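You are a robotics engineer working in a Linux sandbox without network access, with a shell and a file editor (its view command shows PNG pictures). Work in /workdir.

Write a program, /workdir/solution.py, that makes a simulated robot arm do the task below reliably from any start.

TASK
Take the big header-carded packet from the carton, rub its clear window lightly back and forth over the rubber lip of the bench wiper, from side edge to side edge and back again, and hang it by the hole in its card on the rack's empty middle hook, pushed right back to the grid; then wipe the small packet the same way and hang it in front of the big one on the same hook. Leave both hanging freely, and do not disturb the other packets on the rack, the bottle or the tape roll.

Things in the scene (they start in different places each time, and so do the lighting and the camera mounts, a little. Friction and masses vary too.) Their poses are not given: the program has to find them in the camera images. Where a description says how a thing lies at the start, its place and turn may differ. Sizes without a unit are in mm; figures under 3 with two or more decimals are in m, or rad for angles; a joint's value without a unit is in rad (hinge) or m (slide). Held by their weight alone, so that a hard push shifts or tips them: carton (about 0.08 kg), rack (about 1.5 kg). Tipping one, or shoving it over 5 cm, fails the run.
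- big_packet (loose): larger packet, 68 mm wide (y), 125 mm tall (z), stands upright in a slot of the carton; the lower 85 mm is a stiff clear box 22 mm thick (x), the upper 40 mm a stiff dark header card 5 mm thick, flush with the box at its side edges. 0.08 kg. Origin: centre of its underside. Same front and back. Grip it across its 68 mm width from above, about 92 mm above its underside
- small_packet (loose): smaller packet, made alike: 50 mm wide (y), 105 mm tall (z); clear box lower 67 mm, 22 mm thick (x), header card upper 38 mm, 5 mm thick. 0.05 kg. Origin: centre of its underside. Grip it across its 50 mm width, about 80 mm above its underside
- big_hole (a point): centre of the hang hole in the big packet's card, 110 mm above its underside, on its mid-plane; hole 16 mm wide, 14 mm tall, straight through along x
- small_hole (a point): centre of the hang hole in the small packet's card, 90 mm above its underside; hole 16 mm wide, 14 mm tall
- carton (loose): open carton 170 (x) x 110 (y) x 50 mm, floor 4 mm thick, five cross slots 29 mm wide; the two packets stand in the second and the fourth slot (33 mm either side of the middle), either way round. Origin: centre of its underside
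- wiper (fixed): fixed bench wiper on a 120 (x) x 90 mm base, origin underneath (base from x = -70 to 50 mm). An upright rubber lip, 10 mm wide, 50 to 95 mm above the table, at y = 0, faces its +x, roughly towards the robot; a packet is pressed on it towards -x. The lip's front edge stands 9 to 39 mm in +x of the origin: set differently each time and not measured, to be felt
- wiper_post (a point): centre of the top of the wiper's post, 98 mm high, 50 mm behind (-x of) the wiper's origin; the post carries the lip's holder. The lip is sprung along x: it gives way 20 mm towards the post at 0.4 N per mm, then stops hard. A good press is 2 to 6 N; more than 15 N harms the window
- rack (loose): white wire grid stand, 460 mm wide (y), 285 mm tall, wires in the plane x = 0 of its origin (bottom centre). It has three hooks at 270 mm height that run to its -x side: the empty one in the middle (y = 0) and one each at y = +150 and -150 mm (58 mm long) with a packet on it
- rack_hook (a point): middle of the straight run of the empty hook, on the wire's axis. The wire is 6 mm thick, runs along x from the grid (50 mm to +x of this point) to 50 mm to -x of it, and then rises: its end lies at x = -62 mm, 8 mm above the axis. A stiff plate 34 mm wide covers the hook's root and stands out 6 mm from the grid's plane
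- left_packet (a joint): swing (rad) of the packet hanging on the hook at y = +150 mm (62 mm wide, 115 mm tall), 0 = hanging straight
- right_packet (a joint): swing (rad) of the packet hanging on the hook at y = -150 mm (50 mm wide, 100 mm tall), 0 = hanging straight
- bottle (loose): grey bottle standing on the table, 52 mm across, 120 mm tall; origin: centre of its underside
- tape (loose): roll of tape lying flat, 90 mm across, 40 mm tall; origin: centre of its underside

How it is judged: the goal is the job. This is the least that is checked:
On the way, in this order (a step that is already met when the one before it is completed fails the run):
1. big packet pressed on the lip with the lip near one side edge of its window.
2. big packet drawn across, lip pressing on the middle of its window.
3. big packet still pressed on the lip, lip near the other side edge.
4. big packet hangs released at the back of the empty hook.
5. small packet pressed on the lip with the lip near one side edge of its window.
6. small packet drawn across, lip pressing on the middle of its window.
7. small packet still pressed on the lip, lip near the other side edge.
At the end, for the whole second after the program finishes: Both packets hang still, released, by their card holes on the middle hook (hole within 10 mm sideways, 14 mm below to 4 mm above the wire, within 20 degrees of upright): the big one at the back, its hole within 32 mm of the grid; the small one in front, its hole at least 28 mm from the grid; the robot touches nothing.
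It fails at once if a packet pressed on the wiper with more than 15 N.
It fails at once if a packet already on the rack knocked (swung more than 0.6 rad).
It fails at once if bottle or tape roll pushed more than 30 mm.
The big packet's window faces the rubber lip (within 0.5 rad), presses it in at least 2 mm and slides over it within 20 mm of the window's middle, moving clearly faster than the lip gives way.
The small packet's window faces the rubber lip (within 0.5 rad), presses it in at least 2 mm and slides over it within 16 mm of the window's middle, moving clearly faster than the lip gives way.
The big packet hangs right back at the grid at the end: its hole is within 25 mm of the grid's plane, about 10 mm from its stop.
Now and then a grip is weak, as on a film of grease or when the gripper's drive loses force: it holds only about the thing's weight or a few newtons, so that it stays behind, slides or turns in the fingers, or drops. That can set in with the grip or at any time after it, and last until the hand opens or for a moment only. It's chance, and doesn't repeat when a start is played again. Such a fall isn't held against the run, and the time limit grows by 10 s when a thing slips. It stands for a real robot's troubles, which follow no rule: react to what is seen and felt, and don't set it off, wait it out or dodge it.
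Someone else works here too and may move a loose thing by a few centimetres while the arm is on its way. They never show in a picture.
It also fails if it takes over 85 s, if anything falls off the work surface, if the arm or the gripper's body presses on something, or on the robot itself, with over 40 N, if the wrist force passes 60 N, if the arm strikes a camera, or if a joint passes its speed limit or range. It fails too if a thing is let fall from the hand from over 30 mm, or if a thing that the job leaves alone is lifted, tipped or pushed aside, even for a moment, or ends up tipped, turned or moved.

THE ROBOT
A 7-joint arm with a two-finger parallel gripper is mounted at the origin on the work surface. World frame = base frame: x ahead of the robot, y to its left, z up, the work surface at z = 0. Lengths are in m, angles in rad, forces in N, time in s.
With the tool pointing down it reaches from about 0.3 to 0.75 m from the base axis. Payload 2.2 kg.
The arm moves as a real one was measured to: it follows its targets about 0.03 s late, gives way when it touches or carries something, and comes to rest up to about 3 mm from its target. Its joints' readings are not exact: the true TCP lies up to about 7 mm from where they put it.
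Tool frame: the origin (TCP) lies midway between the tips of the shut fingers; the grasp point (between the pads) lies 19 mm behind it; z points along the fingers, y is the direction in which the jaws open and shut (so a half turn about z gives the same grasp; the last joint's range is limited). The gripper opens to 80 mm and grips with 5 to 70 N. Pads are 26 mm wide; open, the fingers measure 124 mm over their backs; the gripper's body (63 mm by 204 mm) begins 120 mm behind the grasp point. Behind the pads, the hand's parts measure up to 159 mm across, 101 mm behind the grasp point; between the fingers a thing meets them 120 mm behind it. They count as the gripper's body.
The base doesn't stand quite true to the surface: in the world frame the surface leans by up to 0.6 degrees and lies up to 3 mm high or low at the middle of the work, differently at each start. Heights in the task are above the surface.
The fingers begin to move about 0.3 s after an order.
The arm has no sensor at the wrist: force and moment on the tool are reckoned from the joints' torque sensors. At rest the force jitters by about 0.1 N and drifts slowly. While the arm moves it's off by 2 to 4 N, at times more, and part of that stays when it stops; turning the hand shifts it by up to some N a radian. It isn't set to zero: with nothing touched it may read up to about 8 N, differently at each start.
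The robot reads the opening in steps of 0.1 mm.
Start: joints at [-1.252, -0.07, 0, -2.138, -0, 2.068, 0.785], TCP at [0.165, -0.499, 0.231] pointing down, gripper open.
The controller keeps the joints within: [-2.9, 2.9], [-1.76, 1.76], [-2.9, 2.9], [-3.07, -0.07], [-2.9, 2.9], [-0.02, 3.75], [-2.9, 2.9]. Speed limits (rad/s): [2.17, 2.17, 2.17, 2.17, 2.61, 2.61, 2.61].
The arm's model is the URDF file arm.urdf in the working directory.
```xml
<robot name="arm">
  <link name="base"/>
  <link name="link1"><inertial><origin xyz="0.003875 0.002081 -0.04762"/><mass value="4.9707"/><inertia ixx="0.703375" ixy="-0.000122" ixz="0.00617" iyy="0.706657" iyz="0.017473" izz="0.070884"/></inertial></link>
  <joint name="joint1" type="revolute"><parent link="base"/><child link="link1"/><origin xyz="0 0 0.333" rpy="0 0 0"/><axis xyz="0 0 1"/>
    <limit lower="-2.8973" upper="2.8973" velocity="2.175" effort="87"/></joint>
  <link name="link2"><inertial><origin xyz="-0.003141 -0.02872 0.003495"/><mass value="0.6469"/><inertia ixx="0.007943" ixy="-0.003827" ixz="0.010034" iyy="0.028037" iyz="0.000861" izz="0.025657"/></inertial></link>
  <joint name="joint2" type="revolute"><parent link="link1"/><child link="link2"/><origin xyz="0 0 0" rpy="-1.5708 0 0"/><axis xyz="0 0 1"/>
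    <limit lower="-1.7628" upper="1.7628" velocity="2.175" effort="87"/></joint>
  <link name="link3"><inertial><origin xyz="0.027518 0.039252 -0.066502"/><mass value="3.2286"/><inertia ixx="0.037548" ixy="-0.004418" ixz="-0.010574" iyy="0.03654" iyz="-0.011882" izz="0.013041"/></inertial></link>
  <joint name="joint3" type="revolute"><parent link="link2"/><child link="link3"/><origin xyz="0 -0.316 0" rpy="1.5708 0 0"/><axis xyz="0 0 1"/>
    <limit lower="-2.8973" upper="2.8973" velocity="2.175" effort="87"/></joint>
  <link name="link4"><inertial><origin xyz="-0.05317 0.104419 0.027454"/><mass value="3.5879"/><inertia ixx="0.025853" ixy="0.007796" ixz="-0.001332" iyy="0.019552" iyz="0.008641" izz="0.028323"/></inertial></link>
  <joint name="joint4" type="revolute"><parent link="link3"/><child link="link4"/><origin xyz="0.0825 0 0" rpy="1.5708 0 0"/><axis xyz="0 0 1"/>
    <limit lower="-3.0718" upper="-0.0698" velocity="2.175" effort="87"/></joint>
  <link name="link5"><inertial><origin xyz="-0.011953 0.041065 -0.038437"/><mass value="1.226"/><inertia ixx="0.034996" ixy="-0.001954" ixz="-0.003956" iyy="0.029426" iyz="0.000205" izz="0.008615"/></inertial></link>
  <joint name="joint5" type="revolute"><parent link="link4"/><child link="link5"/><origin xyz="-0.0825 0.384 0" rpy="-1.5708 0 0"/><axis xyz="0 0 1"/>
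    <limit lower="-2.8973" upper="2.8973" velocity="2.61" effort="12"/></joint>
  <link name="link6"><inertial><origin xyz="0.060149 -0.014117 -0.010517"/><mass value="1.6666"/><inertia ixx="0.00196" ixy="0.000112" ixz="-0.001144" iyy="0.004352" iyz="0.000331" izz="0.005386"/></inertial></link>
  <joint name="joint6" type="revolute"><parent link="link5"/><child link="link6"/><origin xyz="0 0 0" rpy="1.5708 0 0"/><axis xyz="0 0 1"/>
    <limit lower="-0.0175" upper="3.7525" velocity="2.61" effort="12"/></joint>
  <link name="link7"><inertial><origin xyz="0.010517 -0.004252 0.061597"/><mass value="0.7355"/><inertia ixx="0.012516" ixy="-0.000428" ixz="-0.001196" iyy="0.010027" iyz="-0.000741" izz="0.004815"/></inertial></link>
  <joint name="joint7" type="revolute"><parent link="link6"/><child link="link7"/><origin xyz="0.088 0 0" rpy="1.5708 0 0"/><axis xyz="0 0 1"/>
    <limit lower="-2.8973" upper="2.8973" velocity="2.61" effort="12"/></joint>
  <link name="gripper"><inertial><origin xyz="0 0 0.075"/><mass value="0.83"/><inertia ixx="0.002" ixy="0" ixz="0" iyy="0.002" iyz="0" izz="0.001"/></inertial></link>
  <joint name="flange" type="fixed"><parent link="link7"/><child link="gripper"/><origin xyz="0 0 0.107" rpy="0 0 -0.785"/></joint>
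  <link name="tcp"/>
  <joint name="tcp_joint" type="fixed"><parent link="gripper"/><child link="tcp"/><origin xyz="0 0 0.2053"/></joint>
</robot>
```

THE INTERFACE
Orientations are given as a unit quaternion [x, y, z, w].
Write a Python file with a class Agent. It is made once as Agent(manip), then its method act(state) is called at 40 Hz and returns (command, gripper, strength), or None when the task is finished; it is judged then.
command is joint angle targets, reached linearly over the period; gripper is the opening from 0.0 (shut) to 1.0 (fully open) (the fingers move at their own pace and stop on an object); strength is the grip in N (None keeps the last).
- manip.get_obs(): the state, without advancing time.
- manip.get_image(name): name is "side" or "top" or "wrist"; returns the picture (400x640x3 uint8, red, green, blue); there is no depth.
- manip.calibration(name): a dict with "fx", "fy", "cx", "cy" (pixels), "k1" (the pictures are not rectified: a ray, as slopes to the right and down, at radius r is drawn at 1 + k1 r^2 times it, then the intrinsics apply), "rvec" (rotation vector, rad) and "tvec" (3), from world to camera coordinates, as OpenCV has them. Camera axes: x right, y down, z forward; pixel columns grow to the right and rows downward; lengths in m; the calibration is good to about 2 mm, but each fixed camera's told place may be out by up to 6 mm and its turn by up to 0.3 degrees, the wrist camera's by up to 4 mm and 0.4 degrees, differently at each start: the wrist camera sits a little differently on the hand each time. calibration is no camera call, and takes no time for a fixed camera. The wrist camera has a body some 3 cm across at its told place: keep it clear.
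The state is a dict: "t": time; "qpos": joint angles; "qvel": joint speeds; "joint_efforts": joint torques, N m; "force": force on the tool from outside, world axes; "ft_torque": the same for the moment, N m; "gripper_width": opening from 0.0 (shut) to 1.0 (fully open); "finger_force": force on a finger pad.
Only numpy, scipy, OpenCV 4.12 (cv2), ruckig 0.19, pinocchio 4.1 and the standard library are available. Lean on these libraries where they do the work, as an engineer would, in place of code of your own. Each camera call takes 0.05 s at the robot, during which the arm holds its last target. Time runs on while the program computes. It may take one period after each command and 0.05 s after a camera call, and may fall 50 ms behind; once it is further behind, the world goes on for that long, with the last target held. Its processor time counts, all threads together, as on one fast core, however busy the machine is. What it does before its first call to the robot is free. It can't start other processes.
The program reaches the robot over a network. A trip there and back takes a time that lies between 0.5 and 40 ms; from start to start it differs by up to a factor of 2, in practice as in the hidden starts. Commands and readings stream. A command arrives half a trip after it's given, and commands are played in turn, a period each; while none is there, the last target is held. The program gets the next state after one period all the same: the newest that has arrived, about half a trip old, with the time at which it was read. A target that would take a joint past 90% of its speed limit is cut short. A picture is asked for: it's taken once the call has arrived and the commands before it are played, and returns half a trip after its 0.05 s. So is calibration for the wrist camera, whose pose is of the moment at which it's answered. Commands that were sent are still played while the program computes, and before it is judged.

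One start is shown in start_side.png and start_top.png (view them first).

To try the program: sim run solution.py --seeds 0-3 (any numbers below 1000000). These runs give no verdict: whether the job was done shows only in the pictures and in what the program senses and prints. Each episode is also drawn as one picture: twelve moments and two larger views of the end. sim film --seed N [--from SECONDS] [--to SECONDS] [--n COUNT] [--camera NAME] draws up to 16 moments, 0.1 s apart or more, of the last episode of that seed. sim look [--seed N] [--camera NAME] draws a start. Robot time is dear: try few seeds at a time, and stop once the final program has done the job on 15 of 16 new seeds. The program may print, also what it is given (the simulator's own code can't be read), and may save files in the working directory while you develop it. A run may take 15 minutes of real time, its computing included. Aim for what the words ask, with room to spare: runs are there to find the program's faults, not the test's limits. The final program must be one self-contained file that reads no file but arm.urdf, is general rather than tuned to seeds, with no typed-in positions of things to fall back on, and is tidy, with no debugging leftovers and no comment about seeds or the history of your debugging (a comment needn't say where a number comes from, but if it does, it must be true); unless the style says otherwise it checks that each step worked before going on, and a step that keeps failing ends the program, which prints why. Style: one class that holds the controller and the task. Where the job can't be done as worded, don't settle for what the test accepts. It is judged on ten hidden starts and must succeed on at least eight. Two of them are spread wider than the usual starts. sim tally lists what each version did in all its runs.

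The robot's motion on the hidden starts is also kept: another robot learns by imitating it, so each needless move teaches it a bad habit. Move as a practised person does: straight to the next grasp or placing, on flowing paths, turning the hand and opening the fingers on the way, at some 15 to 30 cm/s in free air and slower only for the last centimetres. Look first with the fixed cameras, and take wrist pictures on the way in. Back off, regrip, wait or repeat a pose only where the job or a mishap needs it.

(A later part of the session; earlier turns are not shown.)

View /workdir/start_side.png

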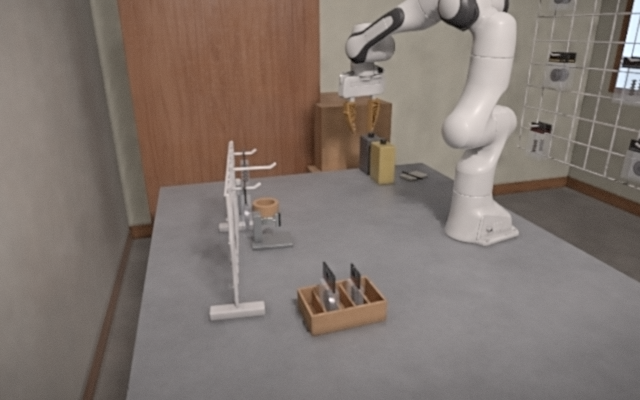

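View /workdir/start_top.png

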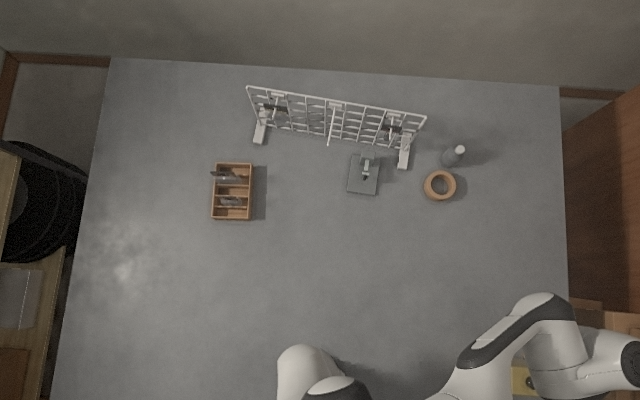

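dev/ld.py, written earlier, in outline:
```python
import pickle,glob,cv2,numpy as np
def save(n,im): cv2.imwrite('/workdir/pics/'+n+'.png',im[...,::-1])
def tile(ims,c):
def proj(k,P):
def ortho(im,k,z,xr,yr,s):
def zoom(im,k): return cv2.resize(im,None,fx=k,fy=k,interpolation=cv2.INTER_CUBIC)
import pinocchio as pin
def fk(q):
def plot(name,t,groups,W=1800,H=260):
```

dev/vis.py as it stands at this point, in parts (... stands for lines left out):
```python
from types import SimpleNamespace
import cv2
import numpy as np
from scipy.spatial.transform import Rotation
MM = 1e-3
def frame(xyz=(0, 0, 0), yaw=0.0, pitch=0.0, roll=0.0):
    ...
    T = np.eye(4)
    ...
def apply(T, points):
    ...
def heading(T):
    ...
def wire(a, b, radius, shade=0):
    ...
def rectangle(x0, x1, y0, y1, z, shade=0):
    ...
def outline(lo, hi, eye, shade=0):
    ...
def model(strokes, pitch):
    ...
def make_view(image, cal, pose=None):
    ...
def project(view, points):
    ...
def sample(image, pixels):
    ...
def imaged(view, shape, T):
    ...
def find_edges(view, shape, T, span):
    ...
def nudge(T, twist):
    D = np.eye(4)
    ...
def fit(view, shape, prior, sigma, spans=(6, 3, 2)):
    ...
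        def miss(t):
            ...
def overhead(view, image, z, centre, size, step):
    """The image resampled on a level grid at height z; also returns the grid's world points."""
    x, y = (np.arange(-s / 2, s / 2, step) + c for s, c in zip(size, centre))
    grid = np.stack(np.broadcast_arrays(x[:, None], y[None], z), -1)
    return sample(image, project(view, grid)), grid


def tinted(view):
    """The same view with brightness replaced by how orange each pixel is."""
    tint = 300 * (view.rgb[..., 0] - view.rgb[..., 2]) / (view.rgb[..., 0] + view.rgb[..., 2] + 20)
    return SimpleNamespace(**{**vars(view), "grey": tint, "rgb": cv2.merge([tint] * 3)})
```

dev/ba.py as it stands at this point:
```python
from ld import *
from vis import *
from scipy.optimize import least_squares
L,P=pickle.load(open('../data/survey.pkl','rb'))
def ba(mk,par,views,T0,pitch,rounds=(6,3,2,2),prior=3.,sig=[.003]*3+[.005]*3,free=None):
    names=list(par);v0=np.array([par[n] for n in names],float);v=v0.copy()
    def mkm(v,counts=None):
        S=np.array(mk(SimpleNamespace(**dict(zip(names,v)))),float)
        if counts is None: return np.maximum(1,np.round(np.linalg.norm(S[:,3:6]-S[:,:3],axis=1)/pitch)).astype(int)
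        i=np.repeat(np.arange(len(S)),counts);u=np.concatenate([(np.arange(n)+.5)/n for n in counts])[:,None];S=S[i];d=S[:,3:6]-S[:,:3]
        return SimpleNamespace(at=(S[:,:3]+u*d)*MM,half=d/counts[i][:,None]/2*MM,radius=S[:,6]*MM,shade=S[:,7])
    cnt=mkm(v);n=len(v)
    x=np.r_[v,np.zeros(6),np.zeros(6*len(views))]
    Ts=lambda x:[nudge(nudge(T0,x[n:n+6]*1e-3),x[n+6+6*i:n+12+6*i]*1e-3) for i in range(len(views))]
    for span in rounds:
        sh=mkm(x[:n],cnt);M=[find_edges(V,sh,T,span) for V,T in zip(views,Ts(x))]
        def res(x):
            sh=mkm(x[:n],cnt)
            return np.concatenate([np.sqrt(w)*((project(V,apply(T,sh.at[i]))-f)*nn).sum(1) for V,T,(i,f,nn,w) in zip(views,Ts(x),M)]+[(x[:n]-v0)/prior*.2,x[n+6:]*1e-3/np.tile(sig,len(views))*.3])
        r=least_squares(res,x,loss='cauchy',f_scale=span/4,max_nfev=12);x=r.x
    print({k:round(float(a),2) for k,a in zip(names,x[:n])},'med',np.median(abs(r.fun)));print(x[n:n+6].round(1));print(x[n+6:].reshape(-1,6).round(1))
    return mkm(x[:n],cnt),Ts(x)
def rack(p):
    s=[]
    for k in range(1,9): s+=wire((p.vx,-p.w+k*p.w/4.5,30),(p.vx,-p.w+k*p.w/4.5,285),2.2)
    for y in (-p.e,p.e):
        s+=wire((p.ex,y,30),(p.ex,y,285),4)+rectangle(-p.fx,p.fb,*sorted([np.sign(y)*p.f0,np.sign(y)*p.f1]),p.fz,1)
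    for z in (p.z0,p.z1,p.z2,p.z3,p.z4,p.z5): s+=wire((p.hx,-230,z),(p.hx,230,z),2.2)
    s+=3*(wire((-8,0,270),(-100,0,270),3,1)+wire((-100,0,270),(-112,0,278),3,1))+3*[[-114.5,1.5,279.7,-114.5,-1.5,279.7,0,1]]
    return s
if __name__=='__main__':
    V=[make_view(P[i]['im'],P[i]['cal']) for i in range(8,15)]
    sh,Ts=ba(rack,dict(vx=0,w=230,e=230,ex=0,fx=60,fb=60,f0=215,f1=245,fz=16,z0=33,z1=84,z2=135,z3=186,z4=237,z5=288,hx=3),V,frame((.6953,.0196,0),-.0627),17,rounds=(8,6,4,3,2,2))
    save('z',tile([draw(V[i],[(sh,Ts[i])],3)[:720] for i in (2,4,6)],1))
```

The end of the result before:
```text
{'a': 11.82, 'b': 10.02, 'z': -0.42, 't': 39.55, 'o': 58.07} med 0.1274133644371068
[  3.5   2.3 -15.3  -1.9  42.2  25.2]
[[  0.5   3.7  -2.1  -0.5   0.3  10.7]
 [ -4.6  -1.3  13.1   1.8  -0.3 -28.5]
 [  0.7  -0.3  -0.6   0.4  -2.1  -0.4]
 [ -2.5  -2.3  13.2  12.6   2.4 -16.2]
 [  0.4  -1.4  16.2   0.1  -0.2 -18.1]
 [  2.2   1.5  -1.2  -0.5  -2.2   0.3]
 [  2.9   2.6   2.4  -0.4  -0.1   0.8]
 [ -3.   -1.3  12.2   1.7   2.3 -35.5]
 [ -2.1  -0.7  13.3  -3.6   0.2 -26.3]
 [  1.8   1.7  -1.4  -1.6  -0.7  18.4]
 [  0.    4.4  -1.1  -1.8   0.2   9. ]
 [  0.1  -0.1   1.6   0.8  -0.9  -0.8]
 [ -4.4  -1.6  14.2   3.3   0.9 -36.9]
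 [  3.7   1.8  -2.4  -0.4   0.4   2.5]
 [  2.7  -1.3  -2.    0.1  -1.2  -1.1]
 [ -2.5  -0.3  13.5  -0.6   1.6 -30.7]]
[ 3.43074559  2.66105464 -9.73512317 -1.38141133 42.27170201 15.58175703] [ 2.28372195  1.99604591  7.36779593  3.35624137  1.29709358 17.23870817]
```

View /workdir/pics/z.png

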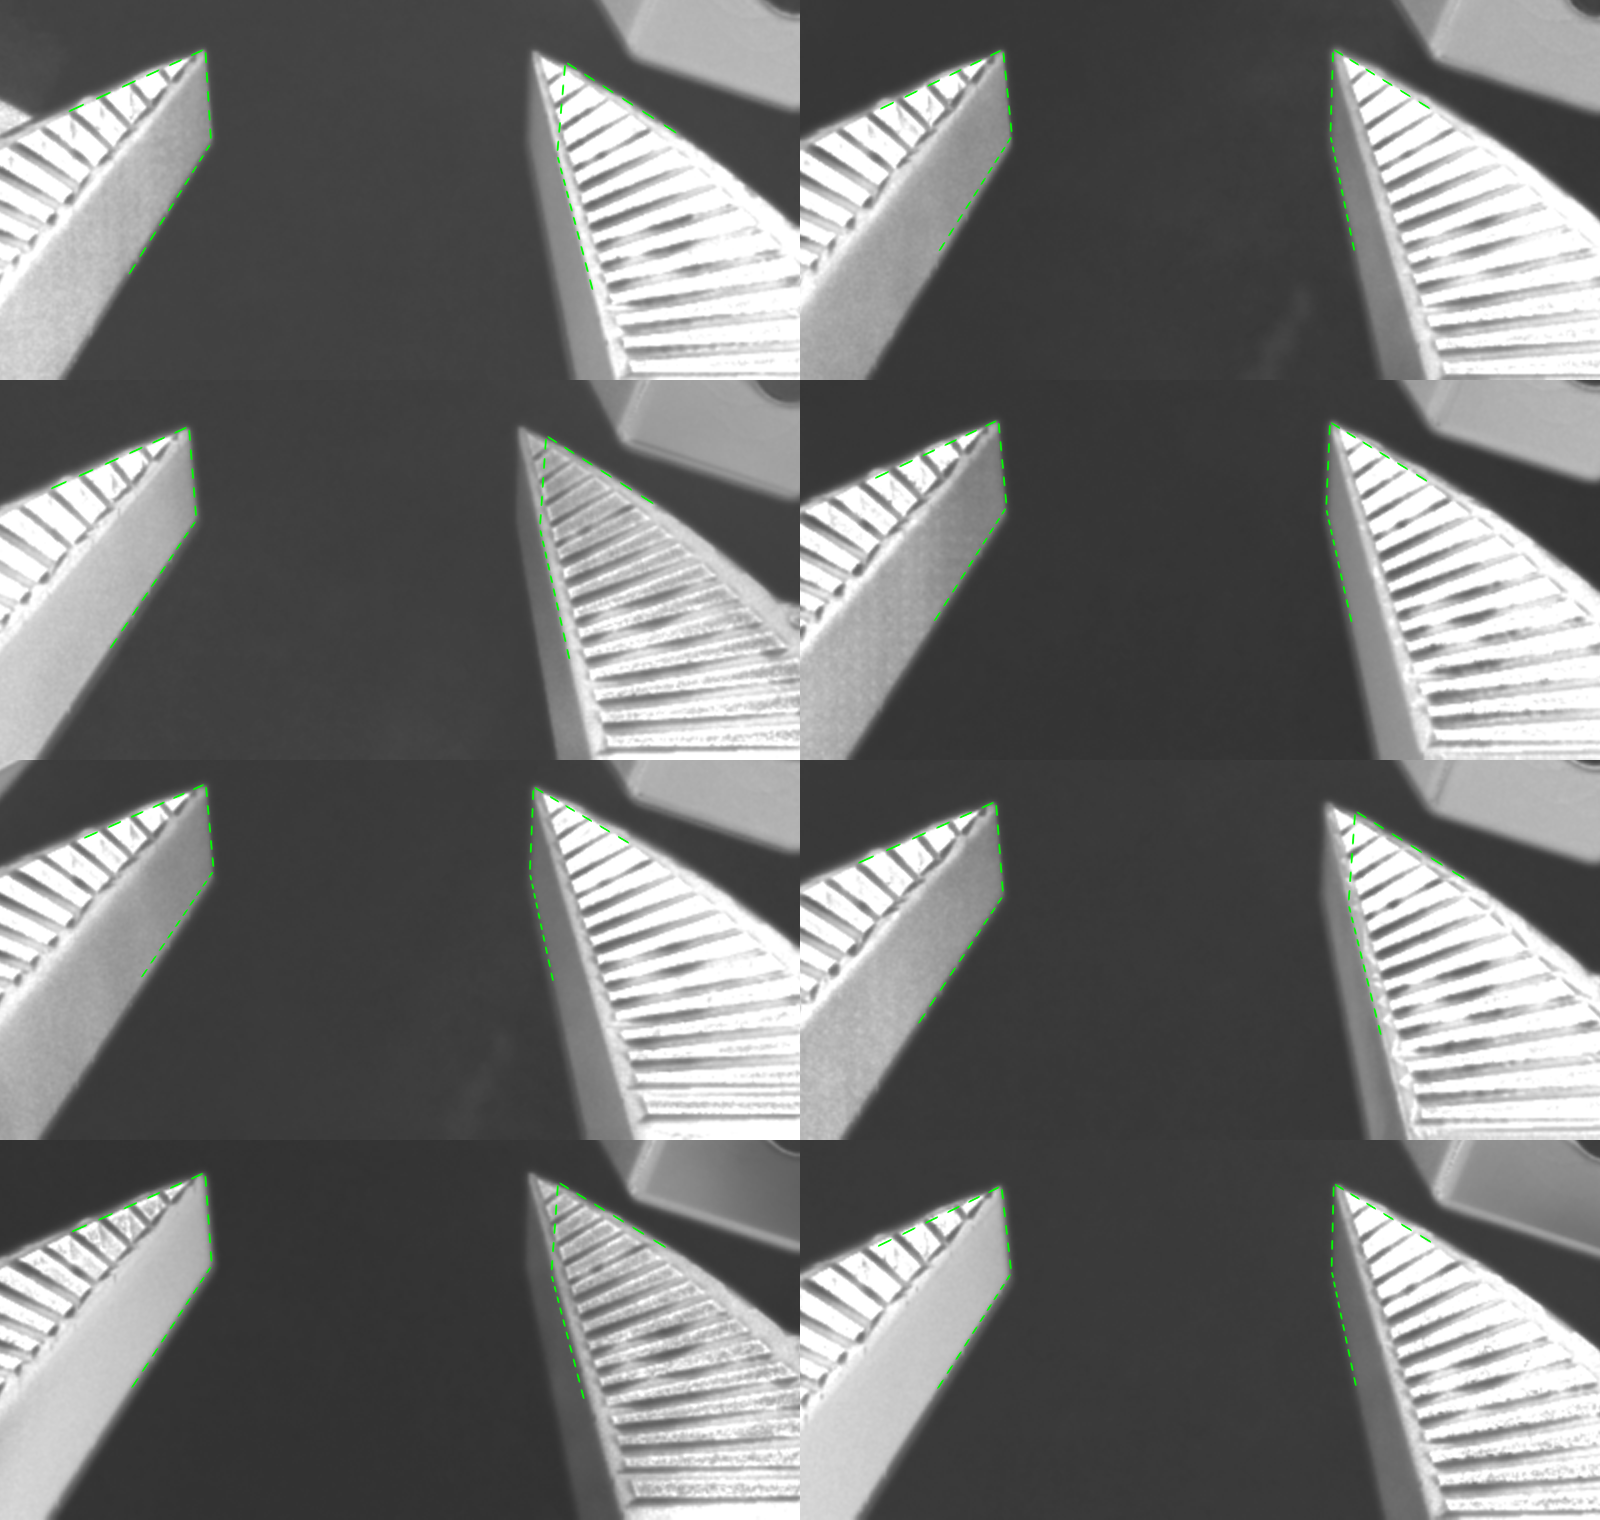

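```bash
cd /workdir/dev; python3 - <<'E'
s=open('vis.py').read()
s=s[:s.index('def tinted')]+'''def tinted(view, full):
    """The same view with brightness replaced by how much more orange than the table each pixel is, up to full."""
    tint = (view.rgb[..., 0] - view.rgb[..., 2]) / (view.rgb[..., 0] + view.rgb[..., 2] + 20)
    tint = np.clip((tint - np.median(tint[::8, ::8])) / full, 0, 1) * 100
    return SimpleNamespace(**{**vars(view), "grey": tint, "rgb": cv2.merge([tint] * 3)})
'''
open('vis.py','w').write(s)
s=open('ba.py').read()
s=s.replace("free=None)","g=0,init=None)").replace("[(x[:n]-v0)/prior*.2,","[g*x[n:n+6],(x[:n]-v0)/prior*.2,").replace("    Ts=lambda","    if init is not None: x[n+6:]=np.concatenate([np.r_[D_[:3,3],cv2.Rodrigues(D_[:3,:3])[0].ravel()]*1e3 for D_ in [np.linalg.inv(T0)@T for T in init]])\n    Ts=lambda")
open('ba.py','w').write(s)
E
cat > ba3.py <<'E'
from ba import *
def campose(k):
    return make_view(np.zeros((4,4,3),'u1'),k).pose
MOUNT=np.linalg.inv(fk(D[0]['st']['qpos']))@campose(D[0]['wrist_cal'])
def fing(p,k=1):
    s=[]
    for g in (1,-1):
        s+=wire((p.a,g*p.y,p.z),(-p.a,g*p.y,p.z),0,g*k)+wire((-p.a,g*p.y,p.z),(-p.b,g*p.y,-50),0,g*k)+wire((p.a,g*p.t,p.z),(p.b,g*p.o,-30),0,-g*k)
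    return s
if __name__=='__main__':
  V0=[make_view(d['wrist'],d['wrist_cal'],MOUNT) for d in D];V=[tinted(v,.06) for v in V0]
  par=dict(a=12,b=13,z=0,t=41.5,o=55,y=40)
  sh,Ts=ba(fing,par,V,np.eye(4),5,rounds=(14,10,8,6,4,3,2,2),prior=1,sig=[.002]*3+[.002]*3,g=10)
  sh,Ts=ba(lambda p:fing(p,0),par,V0,np.eye(4),5,rounds=(3,2,2,2),prior=1,sig=[.002]*3+[.002]*3,g=10,init=Ts)
  save('z',tile([draw(v,[(sh,T)],2)[420:,200:1000] for v,T in list(zip(V0,Ts))[:8]],2))
  T=np.array([np.r_[t[:3,3]*1e3,cv2.Rodrigues(t[:3,:3])[0].ravel()*1e3] for t in Ts]);print(T.mean(0),T.std(0))
E
python3 ba3.py
```

View /workdir/pics/z.png

```text
{'a': 12.44, 'b': 12.62, 'z': -2.41, 't': 43.26, 'o': 57.38, 'y': 39.46} med 0.11775252057053129
[-0.  0. -0.  0.  0. -0.]
[[-2.3  0.6  1.1 -2.9 -0.2  1.4]
 [-1.6  0.9 -0.3  2.8  0.4 -9.4]
 [-1.  -2.2 -1.   2.1  1.3  1.4]
 [ 0.6 -0.2 -0.7  1.5 -0.5 -1.2]
 [ 3.7  1.2  1.6 -0.5  1.1  1.9]
 [ 0.1 -1.2  0.4 -0.2  0.1 -4.4]
 [ 0.8  0.7  3.9  3.1  0.2 -0. ]
 [ 0.2  1.8 -2.6  1.3 -0.3 -0.3]
 [ 0.8  1.6 -0.8 -2.   0.1 -7.9]
 [-0.3 -0.5  0.2 -1.7  0.5  9.9]
 [-2.8  2.1  1.8 -2.5 -0.3  6.8]
 [-1.4 -2.2  1.1  0.5 -0.1  0.3]
 [-1.1  0.6 -0.   1.1 -0.2 -3.9]
 [ 2.3 -0.3 -2.3  0.8  0.3 -3.3]
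 [ 0.9 -3.9 -1.1  0.9 -0.1 -2.6]
 [ 0.8  2.2 -2.  -2.9 -1.   0.6]]
{'a': 11.16, 'b': 11.52, 'z': -3.71, 't': 45.38, 'o': 58.25, 'y': 39.43} med 0.11301922177664529
[-0.  0. -0.  0.  0.  0.]
[[-2.9  0.6  2.5  0.1  0.6 -0.3]
 [-2.   1.8 -2.2  3.4  0.1 -0.8]
 [-0.8 -2.4 -0.7 -1.1 -0.8  1.6]
 [ 0.4  0.  -0.2  0.4 -0.9 -0.1]
 [ 3.6  1.4  1.9  0.8 12.7  2.7]
 [-0.2 -0.9  0.6 -0.   0.9 -2. ]
 [ 1.4  0.3  3.5  0.9 -0.3  1.2]
 [ 0.6  1.4 -3.1 -0.7 -1.1  0.4]
 [ 0.5  2.2 -1.3 -0.2  0.7  1.7]
 [-0.2 -0.9 -0.3 -1.   0.3 10. ]
 [-2.4  1.8  1.8 -5.2 -0.5  6.6]
 [-1.5 -2.3  1.7  1.  -0.1 -0. ]
 [-1.4  0.8  0.3  0.3  1.5 -4.4]
 [ 1.6 -0.2 -2.4  1.8 -0.8 -4.8]
 [ 0.5 -3.6 -1.6 -0.3 -0.7 -9.4]
 [ 0.7  2.7 -2.   0.4  1.2  2.6]]
[-0.12495176  0.17281587 -0.09051225  0.03632895  0.80202708  0.31393175] [1.61674705 1.75792902 1.88591065 1.71889833 3.16845802 4.30501724]
```

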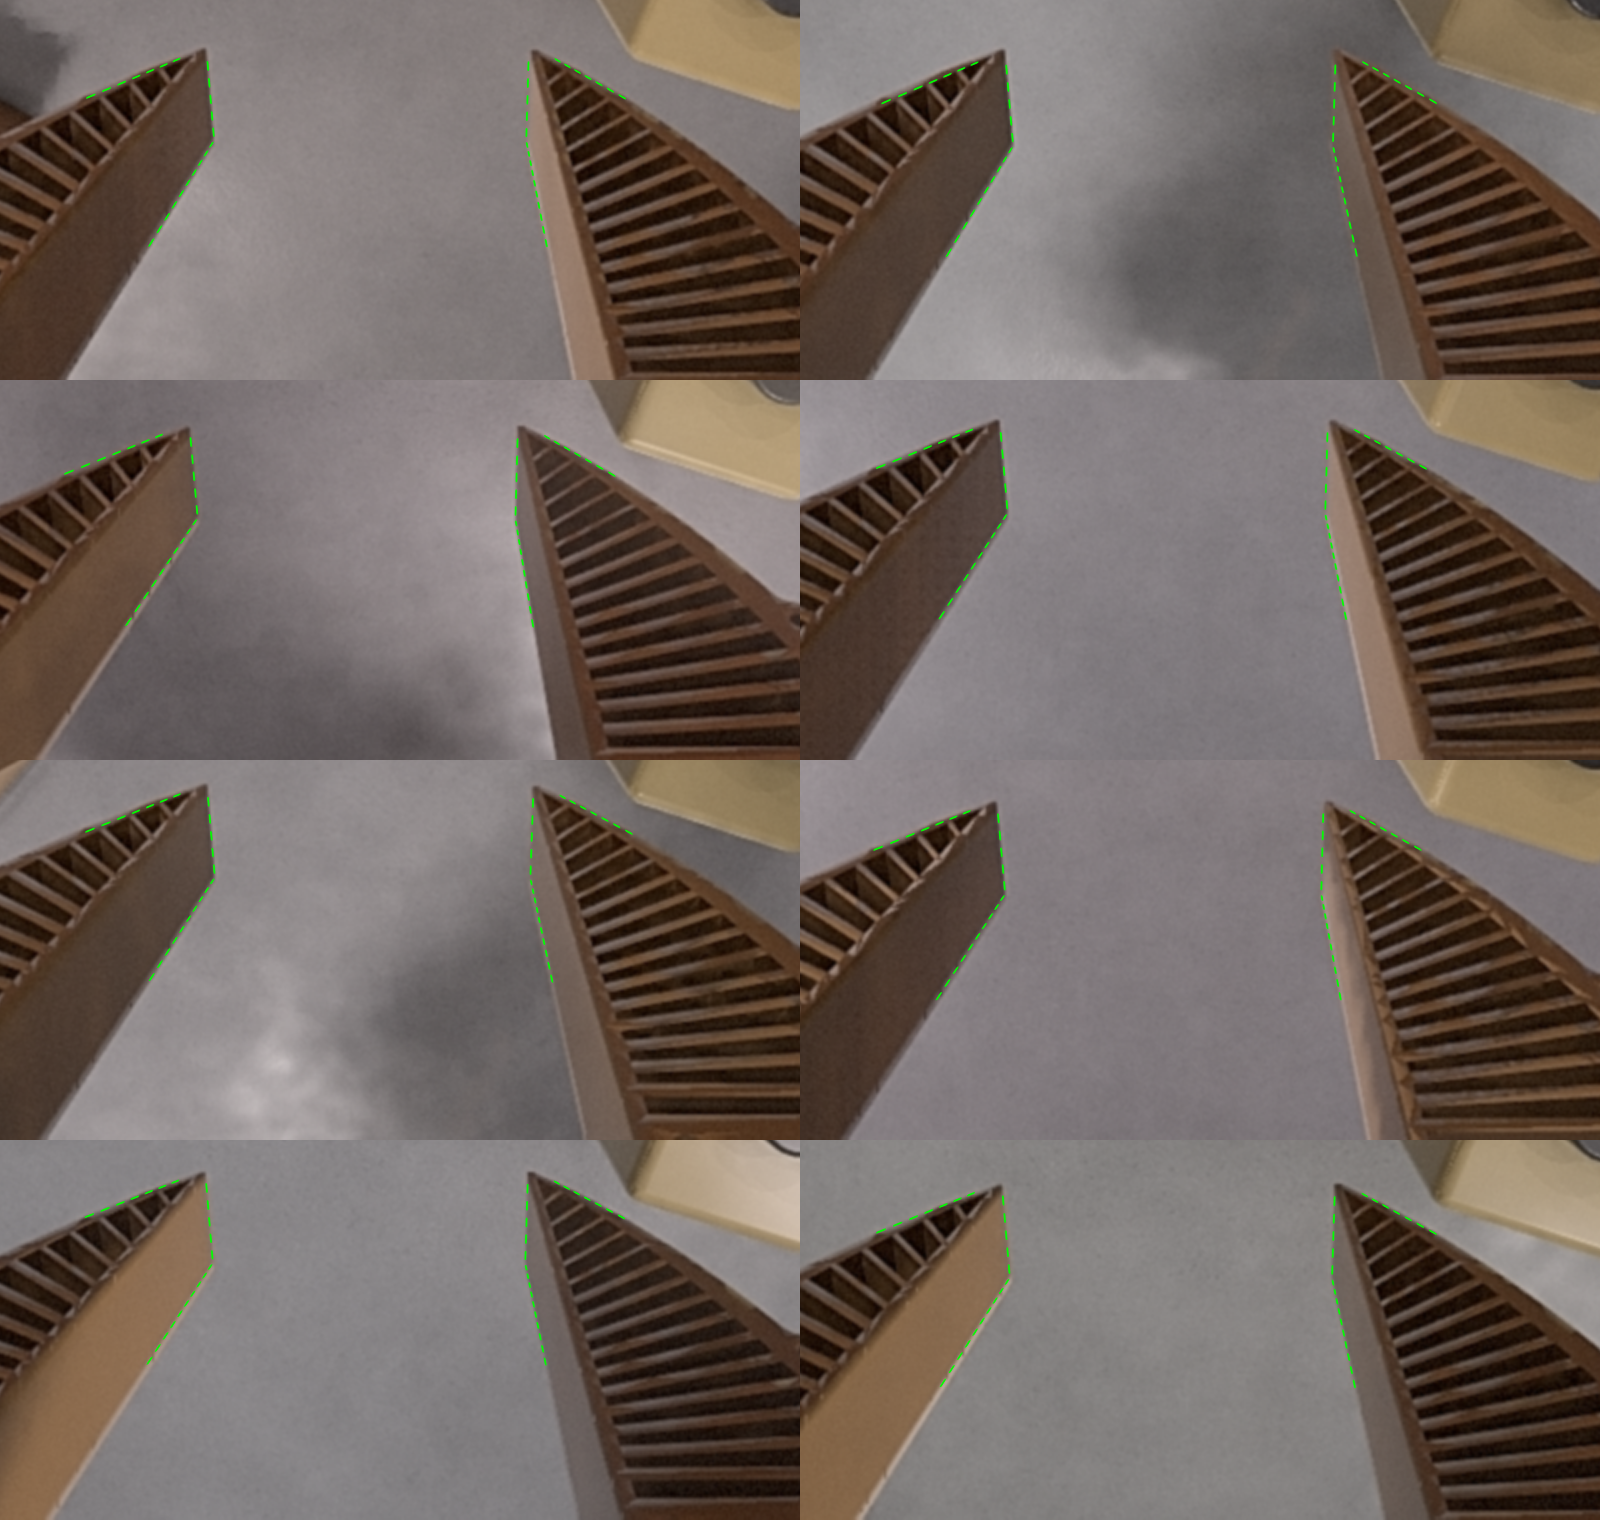

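```bash
cd /workdir/dev; cat > ba4.py <<'E'
from ba3 import *
np.set_printoptions(suppress=True,precision=2,linewidth=160)
par=SimpleNamespace(vx=0,w=230,e=230,ex=0,fx=60,fb=60,f0=215,f1=245,fz=16,z0=20,z1=73,z2=126,z3=179,z4=232,z5=285,hx=4)
sh=model(rack(par),17);I=range(8,15)
V=[make_view(P[i]['im'],P[i]['cal']) for i in I];T0=frame((.6955,.0216,0.006),-.075)
Ts=[]
for v in V:
    T,g=fit(v,sh,T0,[.005]*3+[.02]*3,(10,6,4,3,2,2));Ts.append(T);print(round(g,2),apply(T,[-.112,0,.278])*1e3,T[:3,3]*1e3,Rotation.from_matrix(T[:3,:3]).as_euler('ZYX')*1e3)
M=[find_edges(v,sh,T,2) for v,T in zip(V,Ts)];f0=V[0].focal.copy();k1=V[0].k1;c0=V[0].centre.copy()
for sq,sf in ((1e-5,1e-5),(.003,1e-5),(.003,.02)):
  S=np.r_[[.1]*6,[.002]*3,[.004]*3,[sq]*7,sf,sf]
  def res(x):
    x=x*S;T=nudge(T0,x[:6]);out=[]
    for v,i,(ix,f,n,w) in zip(V,I,M):
        v.pose=fk(P[i]['st']['qpos']+x[12:19])@nudge(MOUNT,x[6:12]);v.focal=f0*(1+x[19]);v.k1=k1+x[20]
        out.append(np.sqrt(w)*((project(v,apply(T,sh.at[ix]))-f)*n).sum(1))
    return np.concatenate(out+[x/S*.5])
  r=least_squares(res,np.zeros(21),loss='soft_l1',f_scale=.5);print(r.cost,np.median(abs(r.fun[r.fun!=0])),r.x*S*1e3)
E
python3 ba4.py
cat >> vis.py <<'E'


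def flat_poses(centre, offsets, yaws):
    """Candidate level poses (x, y, z, yaw) about a centre."""
    x, y, a = (g.ravel() for g in np.meshgrid(*offsets, yaws))
    return np.c_[centre[0] + x, centre[1] + y, np.full(len(x), centre[2]), a]


def placed(poses, points):
    """Points of a model at each of many level poses."""
    c, s = np.cos(poses[:, 3:]), np.sin(poses[:, 3:])
    x, y, z = points.T
    return np.stack([c * x - s * y + poses[:, :1], s * x + c * y + poses[:, 1:2], z + poses[:, 2:3]], -1).astype(np.float32)


def best_pose(view, shape, poses, reach):
    """Of many level poses, the one at which the model's edges have most contrast over reach (m), and that contrast."""
    across = np.cross(shape.half, [0, 0, 1.0])
    across /= np.linalg.norm(across, axis=1, keepdims=True)
    inner = shape.at - across * np.where(shape.radius > 0, 0, reach)[:, None]
    outer = across * (shape.radius + reach)[:, None]
    other = shape.at + outer * np.where(shape.radius > 0, -1, 1)[:, None]
    a, b, c = (sample(view.grey, project(view, placed(poses, p))) for p in (inner, shape.at + outer, other))
    contrast = np.where(shape.shade == 0, np.abs(a - b), np.minimum(shape.shade * (a - b), shape.shade * (a - c)))
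    score = np.tanh(contrast / 20).mean(1)
    k = np.argmax(score)
    return frame(poses[k, :3], poses[k, 3]), score[k]
E
cat > co.py <<'E'
from ld import *
from vis import *
import time
def find_rack(view):
    step=.004
    im,grid=overhead(view,view.grey,.277,(.65,0),(.6,1.2),step)
    ridge=np.minimum(cv2.morphologyEx(im,cv2.MORPH_TOPHAT,np.ones((5,5))),40)
    best=(-1,)
    for yaw in np.arange(-.7,.71,.035):
        t=np.zeros((101,131),'f4')
        def line(a,b,v,th=1):
            p=[tuple(np.round((apply(frame(yaw=yaw),[*q,0])[1::-1]*MM/step+(65,50))*16).astype(int).tolist()) for q in (a,b)]
            cv2.line(t,*p,v,th,cv2.LINE_8,4)
        line((25,-230),(25,230),-.4,4)
        line((6,-230),(6,230),1);line((0,0),(-112,0),3)
        for y in (-150,150): line((-4,y-15),(-4,y+15),1)
        r=cv2.matchTemplate(ridge,t,cv2.TM_CCORR)/t[t>0].sum();_,v,_,(j,i)=cv2.minMaxLoc(r)
        if v>best[0]: best=(v,grid[i+50,j+65],yaw)
    return frame((*best[1][:2],0),best[2]),best[0]
RS=[]
for k in range(1,9): RS+=wire((0,-230+k*460/9,30),(0,-230+k*460/9,285),2.2)
for y in (-230,230): RS+=wire((0,y,30),(0,y,285),4)+rectangle(-60,60,y-15,y+15,16,1)
for k in range(6): RS+=wire((4,-230,20+53*k),(4,230,20+53*k),2.2,1)
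RS+=3*(wire((-8,0,270),(-100,0,270),3,1)+wire((-100,0,270),(-112,0,278),3,1))
RACK=model(RS,20)
CART=model(rectangle(-85,85,-55,55,50)+sum([wire((x,-50,50),(x,50,50),2,1) for x in (-83,-49.5,-16.5,16.5,49.5,83)],[])+sum([wire((-83,y,50),(83,y,50),2,1) for y in (-53,53)],[]),15)
def find_carton(view,centre=(.52,0),size=(.7,1.3)):
    step=.003
    im,grid=overhead(view,tinted(view,.2).grey,.04,centre,size,step)
    mask=cv2.morphologyEx((im>45).astype('u1'),cv2.MORPH_CLOSE,np.ones((5,5)))
    best=None
    for c in cv2.findContours(mask,cv2.RETR_EXTERNAL,cv2.CHAIN_APPROX_SIMPLE)[0]:
        p=cv2.boxPoints(cv2.minAreaRect(c))[:,::-1]*step+grid[0,0,:2]
        a,b=sorted([p[1]-p[0],p[2]-p[1]],key=np.linalg.norm);err=abs(np.linalg.norm(a)-.115)+abs(np.linalg.norm(b)-.173)
        if best is None or err<best[0]: best=(err,frame((*p.mean(0),0),np.arctan(b[1]/(b[0]+1e-9))))
    return best[1],best[0]
BASE=rectangle(-70,50,-45,45,9.5)
def lipm(e): return wire((e-12,-10,97),(e-12,10,97),3,1)+wire((e-4,-3,85),(e-4,3,85),4,-1)+wire((-36,0,83),(e-20,0,83),6,1)
def find_wiper(view):
    im,grid=overhead(view,view.grey,.085,(.52,0),(.5,.9),.003)
    dark=cv2.morphologyEx(im,cv2.MORPH_BLACKHAT,np.ones((9,9)))/(im+10)
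    dark*=overhead(view,tinted(view,.2).grey,.085,(.52,0),(.5,.9),.003)[0]<40
    pk=np.argwhere((dark==cv2.dilate(dark,np.ones((9,9)))));pk=pk[np.argsort(-dark[tuple(pk.T)])[:12]]
    head=model(lipm(24),5);head.at[:,0]-=.02
    out=[]
    for p in pk:
        T,s=best_pose(view,head,flat_poses((*grid[tuple(p)][:2],0),[np.arange(-.003,.0031,.003)]*2,np.pi+np.arange(-.7,.71,.1)),.004)
        out.append((s,T))
    out.sort(key=lambda a:-a[0]);res=[]
    for s,T in out[:4]:
        c=apply(T,[-.02,0,0])
        B,s2=best_pose(view,model(BASE,15),flat_poses(c,[np.arange(-.018,.0181,.003),np.arange(-.012,.0121,.003)],heading(T)+np.arange(-.2,.21,.05)),.003)
        res.append((s+s2,s,s2,T,B))
    res.sort(key=lambda a:-a[0]);return res
if __name__=='__main__':
  ims=[]
  for d in D:
    v=make_view(d['top'],d['top_cal']);t0=time.time()
    R,s=find_rack(v);t1=time.time();R2,g=fit(v,RACK,R,[.005,.005,.001,.002,.002,.03],(3,2,2));t2=time.time()
    C,e=find_carton(v);C2,g2=fit(v,CART,C,[.005,.005,.001,.002,.002,.03],(3,2,2));t3=time.time()
    W=find_wiper(v);t4=time.time();B,g3=fit(v,model(BASE,10),W[0][4],[.005,.005,.001,.002,.002,.05],(2,2))
    print('rack %.0f %.2f'%(s,g),(R2[:2,3]*1e3).round(),round(heading(R2),2),'cart %.3f %.2f'%(e,g2),(C2[:2,3]*1e3).round(),round(heading(C2),2),'wip',np.round([W[0][1],W[0][2],W[1][0],g3],2),(apply(np.linalg.inv(R2),B[:3,3])[:2]*1e3).round(),(apply(np.linalg.inv(B),W[0][3][:3,3])[:2]*1e3).round(),np.diff([t0,t1,t2,t3,t4]).round(3))
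    ims.append(draw(v,[(RACK,R2),(CART,C2),(model(BASE,10),B)],2)[120:560,260:1060])
  save('z',tile(ims[:8],2))
E
OMP_NUM_THREADS=1 python3 co.py
```

View /workdir/pics/z.png

```text
0.81 [583.85  29.19 284.7 ] [697.66  20.3    7.57] [-76.08  -7.76  -0.79]
0.7 [582.67  29.9  284.16] [696.61  22.24   7.05] [-72.84  -7.91   2.33]
0.7 [584.21  30.85 284.73] [696.57  22.83   6.99] [-74.64  -2.3    1.35]
0.63 [583.28  33.34 282.79] [695.04  24.63   4.83] [-76.65  -0.36  -0.45]
0.74 [585.37  26.89 284.13] [698.64  18.36   6.77] [-80.21  -5.74   2.07]
0.78 [583.36  31.14 284.48] [695.56  23.07   6.68] [-74.01  -1.77   0.92]
0.71 [584.81  28.38 283.1 ] [698.54  18.79   5.97] [-77.11  -7.66  -2.85]
368.7632621597574 0.5566448970362725 [ 5.19  1.64 -2.42 -5.74 -1.22  6.32 -4.67 -5.21  3.18 -4.88  6.08 -7.98  0.   -0.    0.01 -0.01  0.01 -1.2  -0.    0.    0.  ]
177.74404637144985 0.3297212295479578 [-1.52  3.38 -1.46  0.97  2.62  2.01 -0.79 -3.41 -0.08 -6.29 -3.56  0.15 -0.   -5.79  5.88 -5.11  2.63 -4.16  0.27  0.    0.  ]
170.1712276565442 0.3341839739174338 [-1.16  3.5  -0.97  1.68  2.02  2.12 -1.49 -2.66 -3.31 -4.29 -2.11  0.28 -0.   -5.82  5.8  -4.83  2.49 -4.2   0.12  5.29  7.73]
rack 34 0.63 [ 635. -135.] -0.13 cart 0.014 0.57 [ 436. -275.] -0.2 wip [0.89 0.67 0.95 0.74] [-194.  123.] [29. -0.] [0.067 0.006 0.014 0.03 ]
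rack 34 0.79 [682. -41.] 0.0 cart 0.020 0.67 [ 475. -370.] 0.2 wip [0.8  0.45 1.2  0.71] [-158.  122.] [14.  2.] [0.064 0.005 0.011 0.028]
rack 33 0.82 [691.   2.] 0.13 cart 0.019 0.52 [524. 346.] 0.03 wip [0.84 0.51 1.25 0.5 ] [-122. -110.] [15. -1.] [0.059 0.005 0.011 0.03 ]
rack 23 0.74 [669.  18.] 0.02 cart 0.007 0.52 [459. 252.] -0.38 wip [0.8  0.53 1.21 0.74] [-112. -138.] [23.  1.] [0.061 0.006 0.014 0.031]
rack 35 0.77 [643.  -2.] -0.07 cart 0.021 0.62 [ 443. -368.] -0.45 wip [0.73 0.67 1.27 0.57] [ 50. -39.] [ 27. -16.] [0.06  0.005 0.014 0.029]
rack 18 0.77 [677. 104.] -0.08 cart 0.006 0.63 [ 481. -186.] 0.38 wip [0.9  0.58 0.92 0.62] [-101.  -95.] [36. -5.] [0.066 0.006 0.014 0.031]
rack 31 0.85 [714. -47.] -0.13 cart 0.012 0.57 [ 508. -360.] -0.14 wip [0.93 0.5  0.95 0.57] [-111.  128.] [35.  3.] [0.061 0.005 0.013 0.029]
rack 30 0.80 [647.  72.] -0.04 cart 0.004 0.58 [446. 336.] 0.07 wip [0.91 0.43 1.06 0.69] [-164.  -29.] [30.  3.] [0.066 0.005 0.014 0.031]
rack 32 0.76 [ 673. -135.] 0.08 cart 0.013 0.52 [367. 390.] 0.61 wip [0.74 0.4  1.09 0.64] [-194.  203.] [22.  4.] [0.062 0.006 0.012 0.03 ]
rack 30 0.79 [683.   9.] 0.08 cart 0.004 0.43 [421. 165.] -0.26 wip [0.97 0.33 1.21 0.48] [-251.  -96.] [11.  1.] [0.062 0.005 0.014 0.027]
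rack 33 0.78 [596.  42.] -0.14 cart 0.009 0.58 [365. 365.] 0.01 wip [0.65 0.68 1.19 0.69] [ 34. -28.] [27. -9.] [0.06  0.005 0.015 0.032]
rack 31 0.80 [630. -50.] -0.11 cart 0.009 0.61 [414. 228.] 0.01 wip [0.85 0.39 0.99 0.67] [-177.   63.] [25.  5.] [0.063 0.006 0.015 0.031]
rack 28 0.78 [629.  63.] 0.11 cart 0.019 0.56 [530. 414.] 0.16 wip [0.89 0.55 1.01 0.71] [-105.  -41.] [24.  9.] [0.061 0.006 0.014 0.031]
rack 32 0.72 [613. 133.] -0.1 cart 0.013 0.61 [347. 380.] -0.04 wip [0.98 0.56 0.87 0.79] [-134.   -1.] [27.  1.] [0.067 0.006 0.014 0.028]
rack 34 0.77 [648. -25.] -0.14 cart 0.005 0.58 [ 421. -347.] -0.31 wip [0.97 0.49 1.05 0.57] [-183.   54.] [16.  5.] [0.067 0.006 0.013 0.031]
rack 26 0.67 [703.  31.] -0.07 cart 0.007 0.56 [ 484. -237.] -0.4 wip [0.69 0.5  0.79 0.74] [-95. -16.] [26.  5.] [0.066 0.006 0.013 0.032]
```

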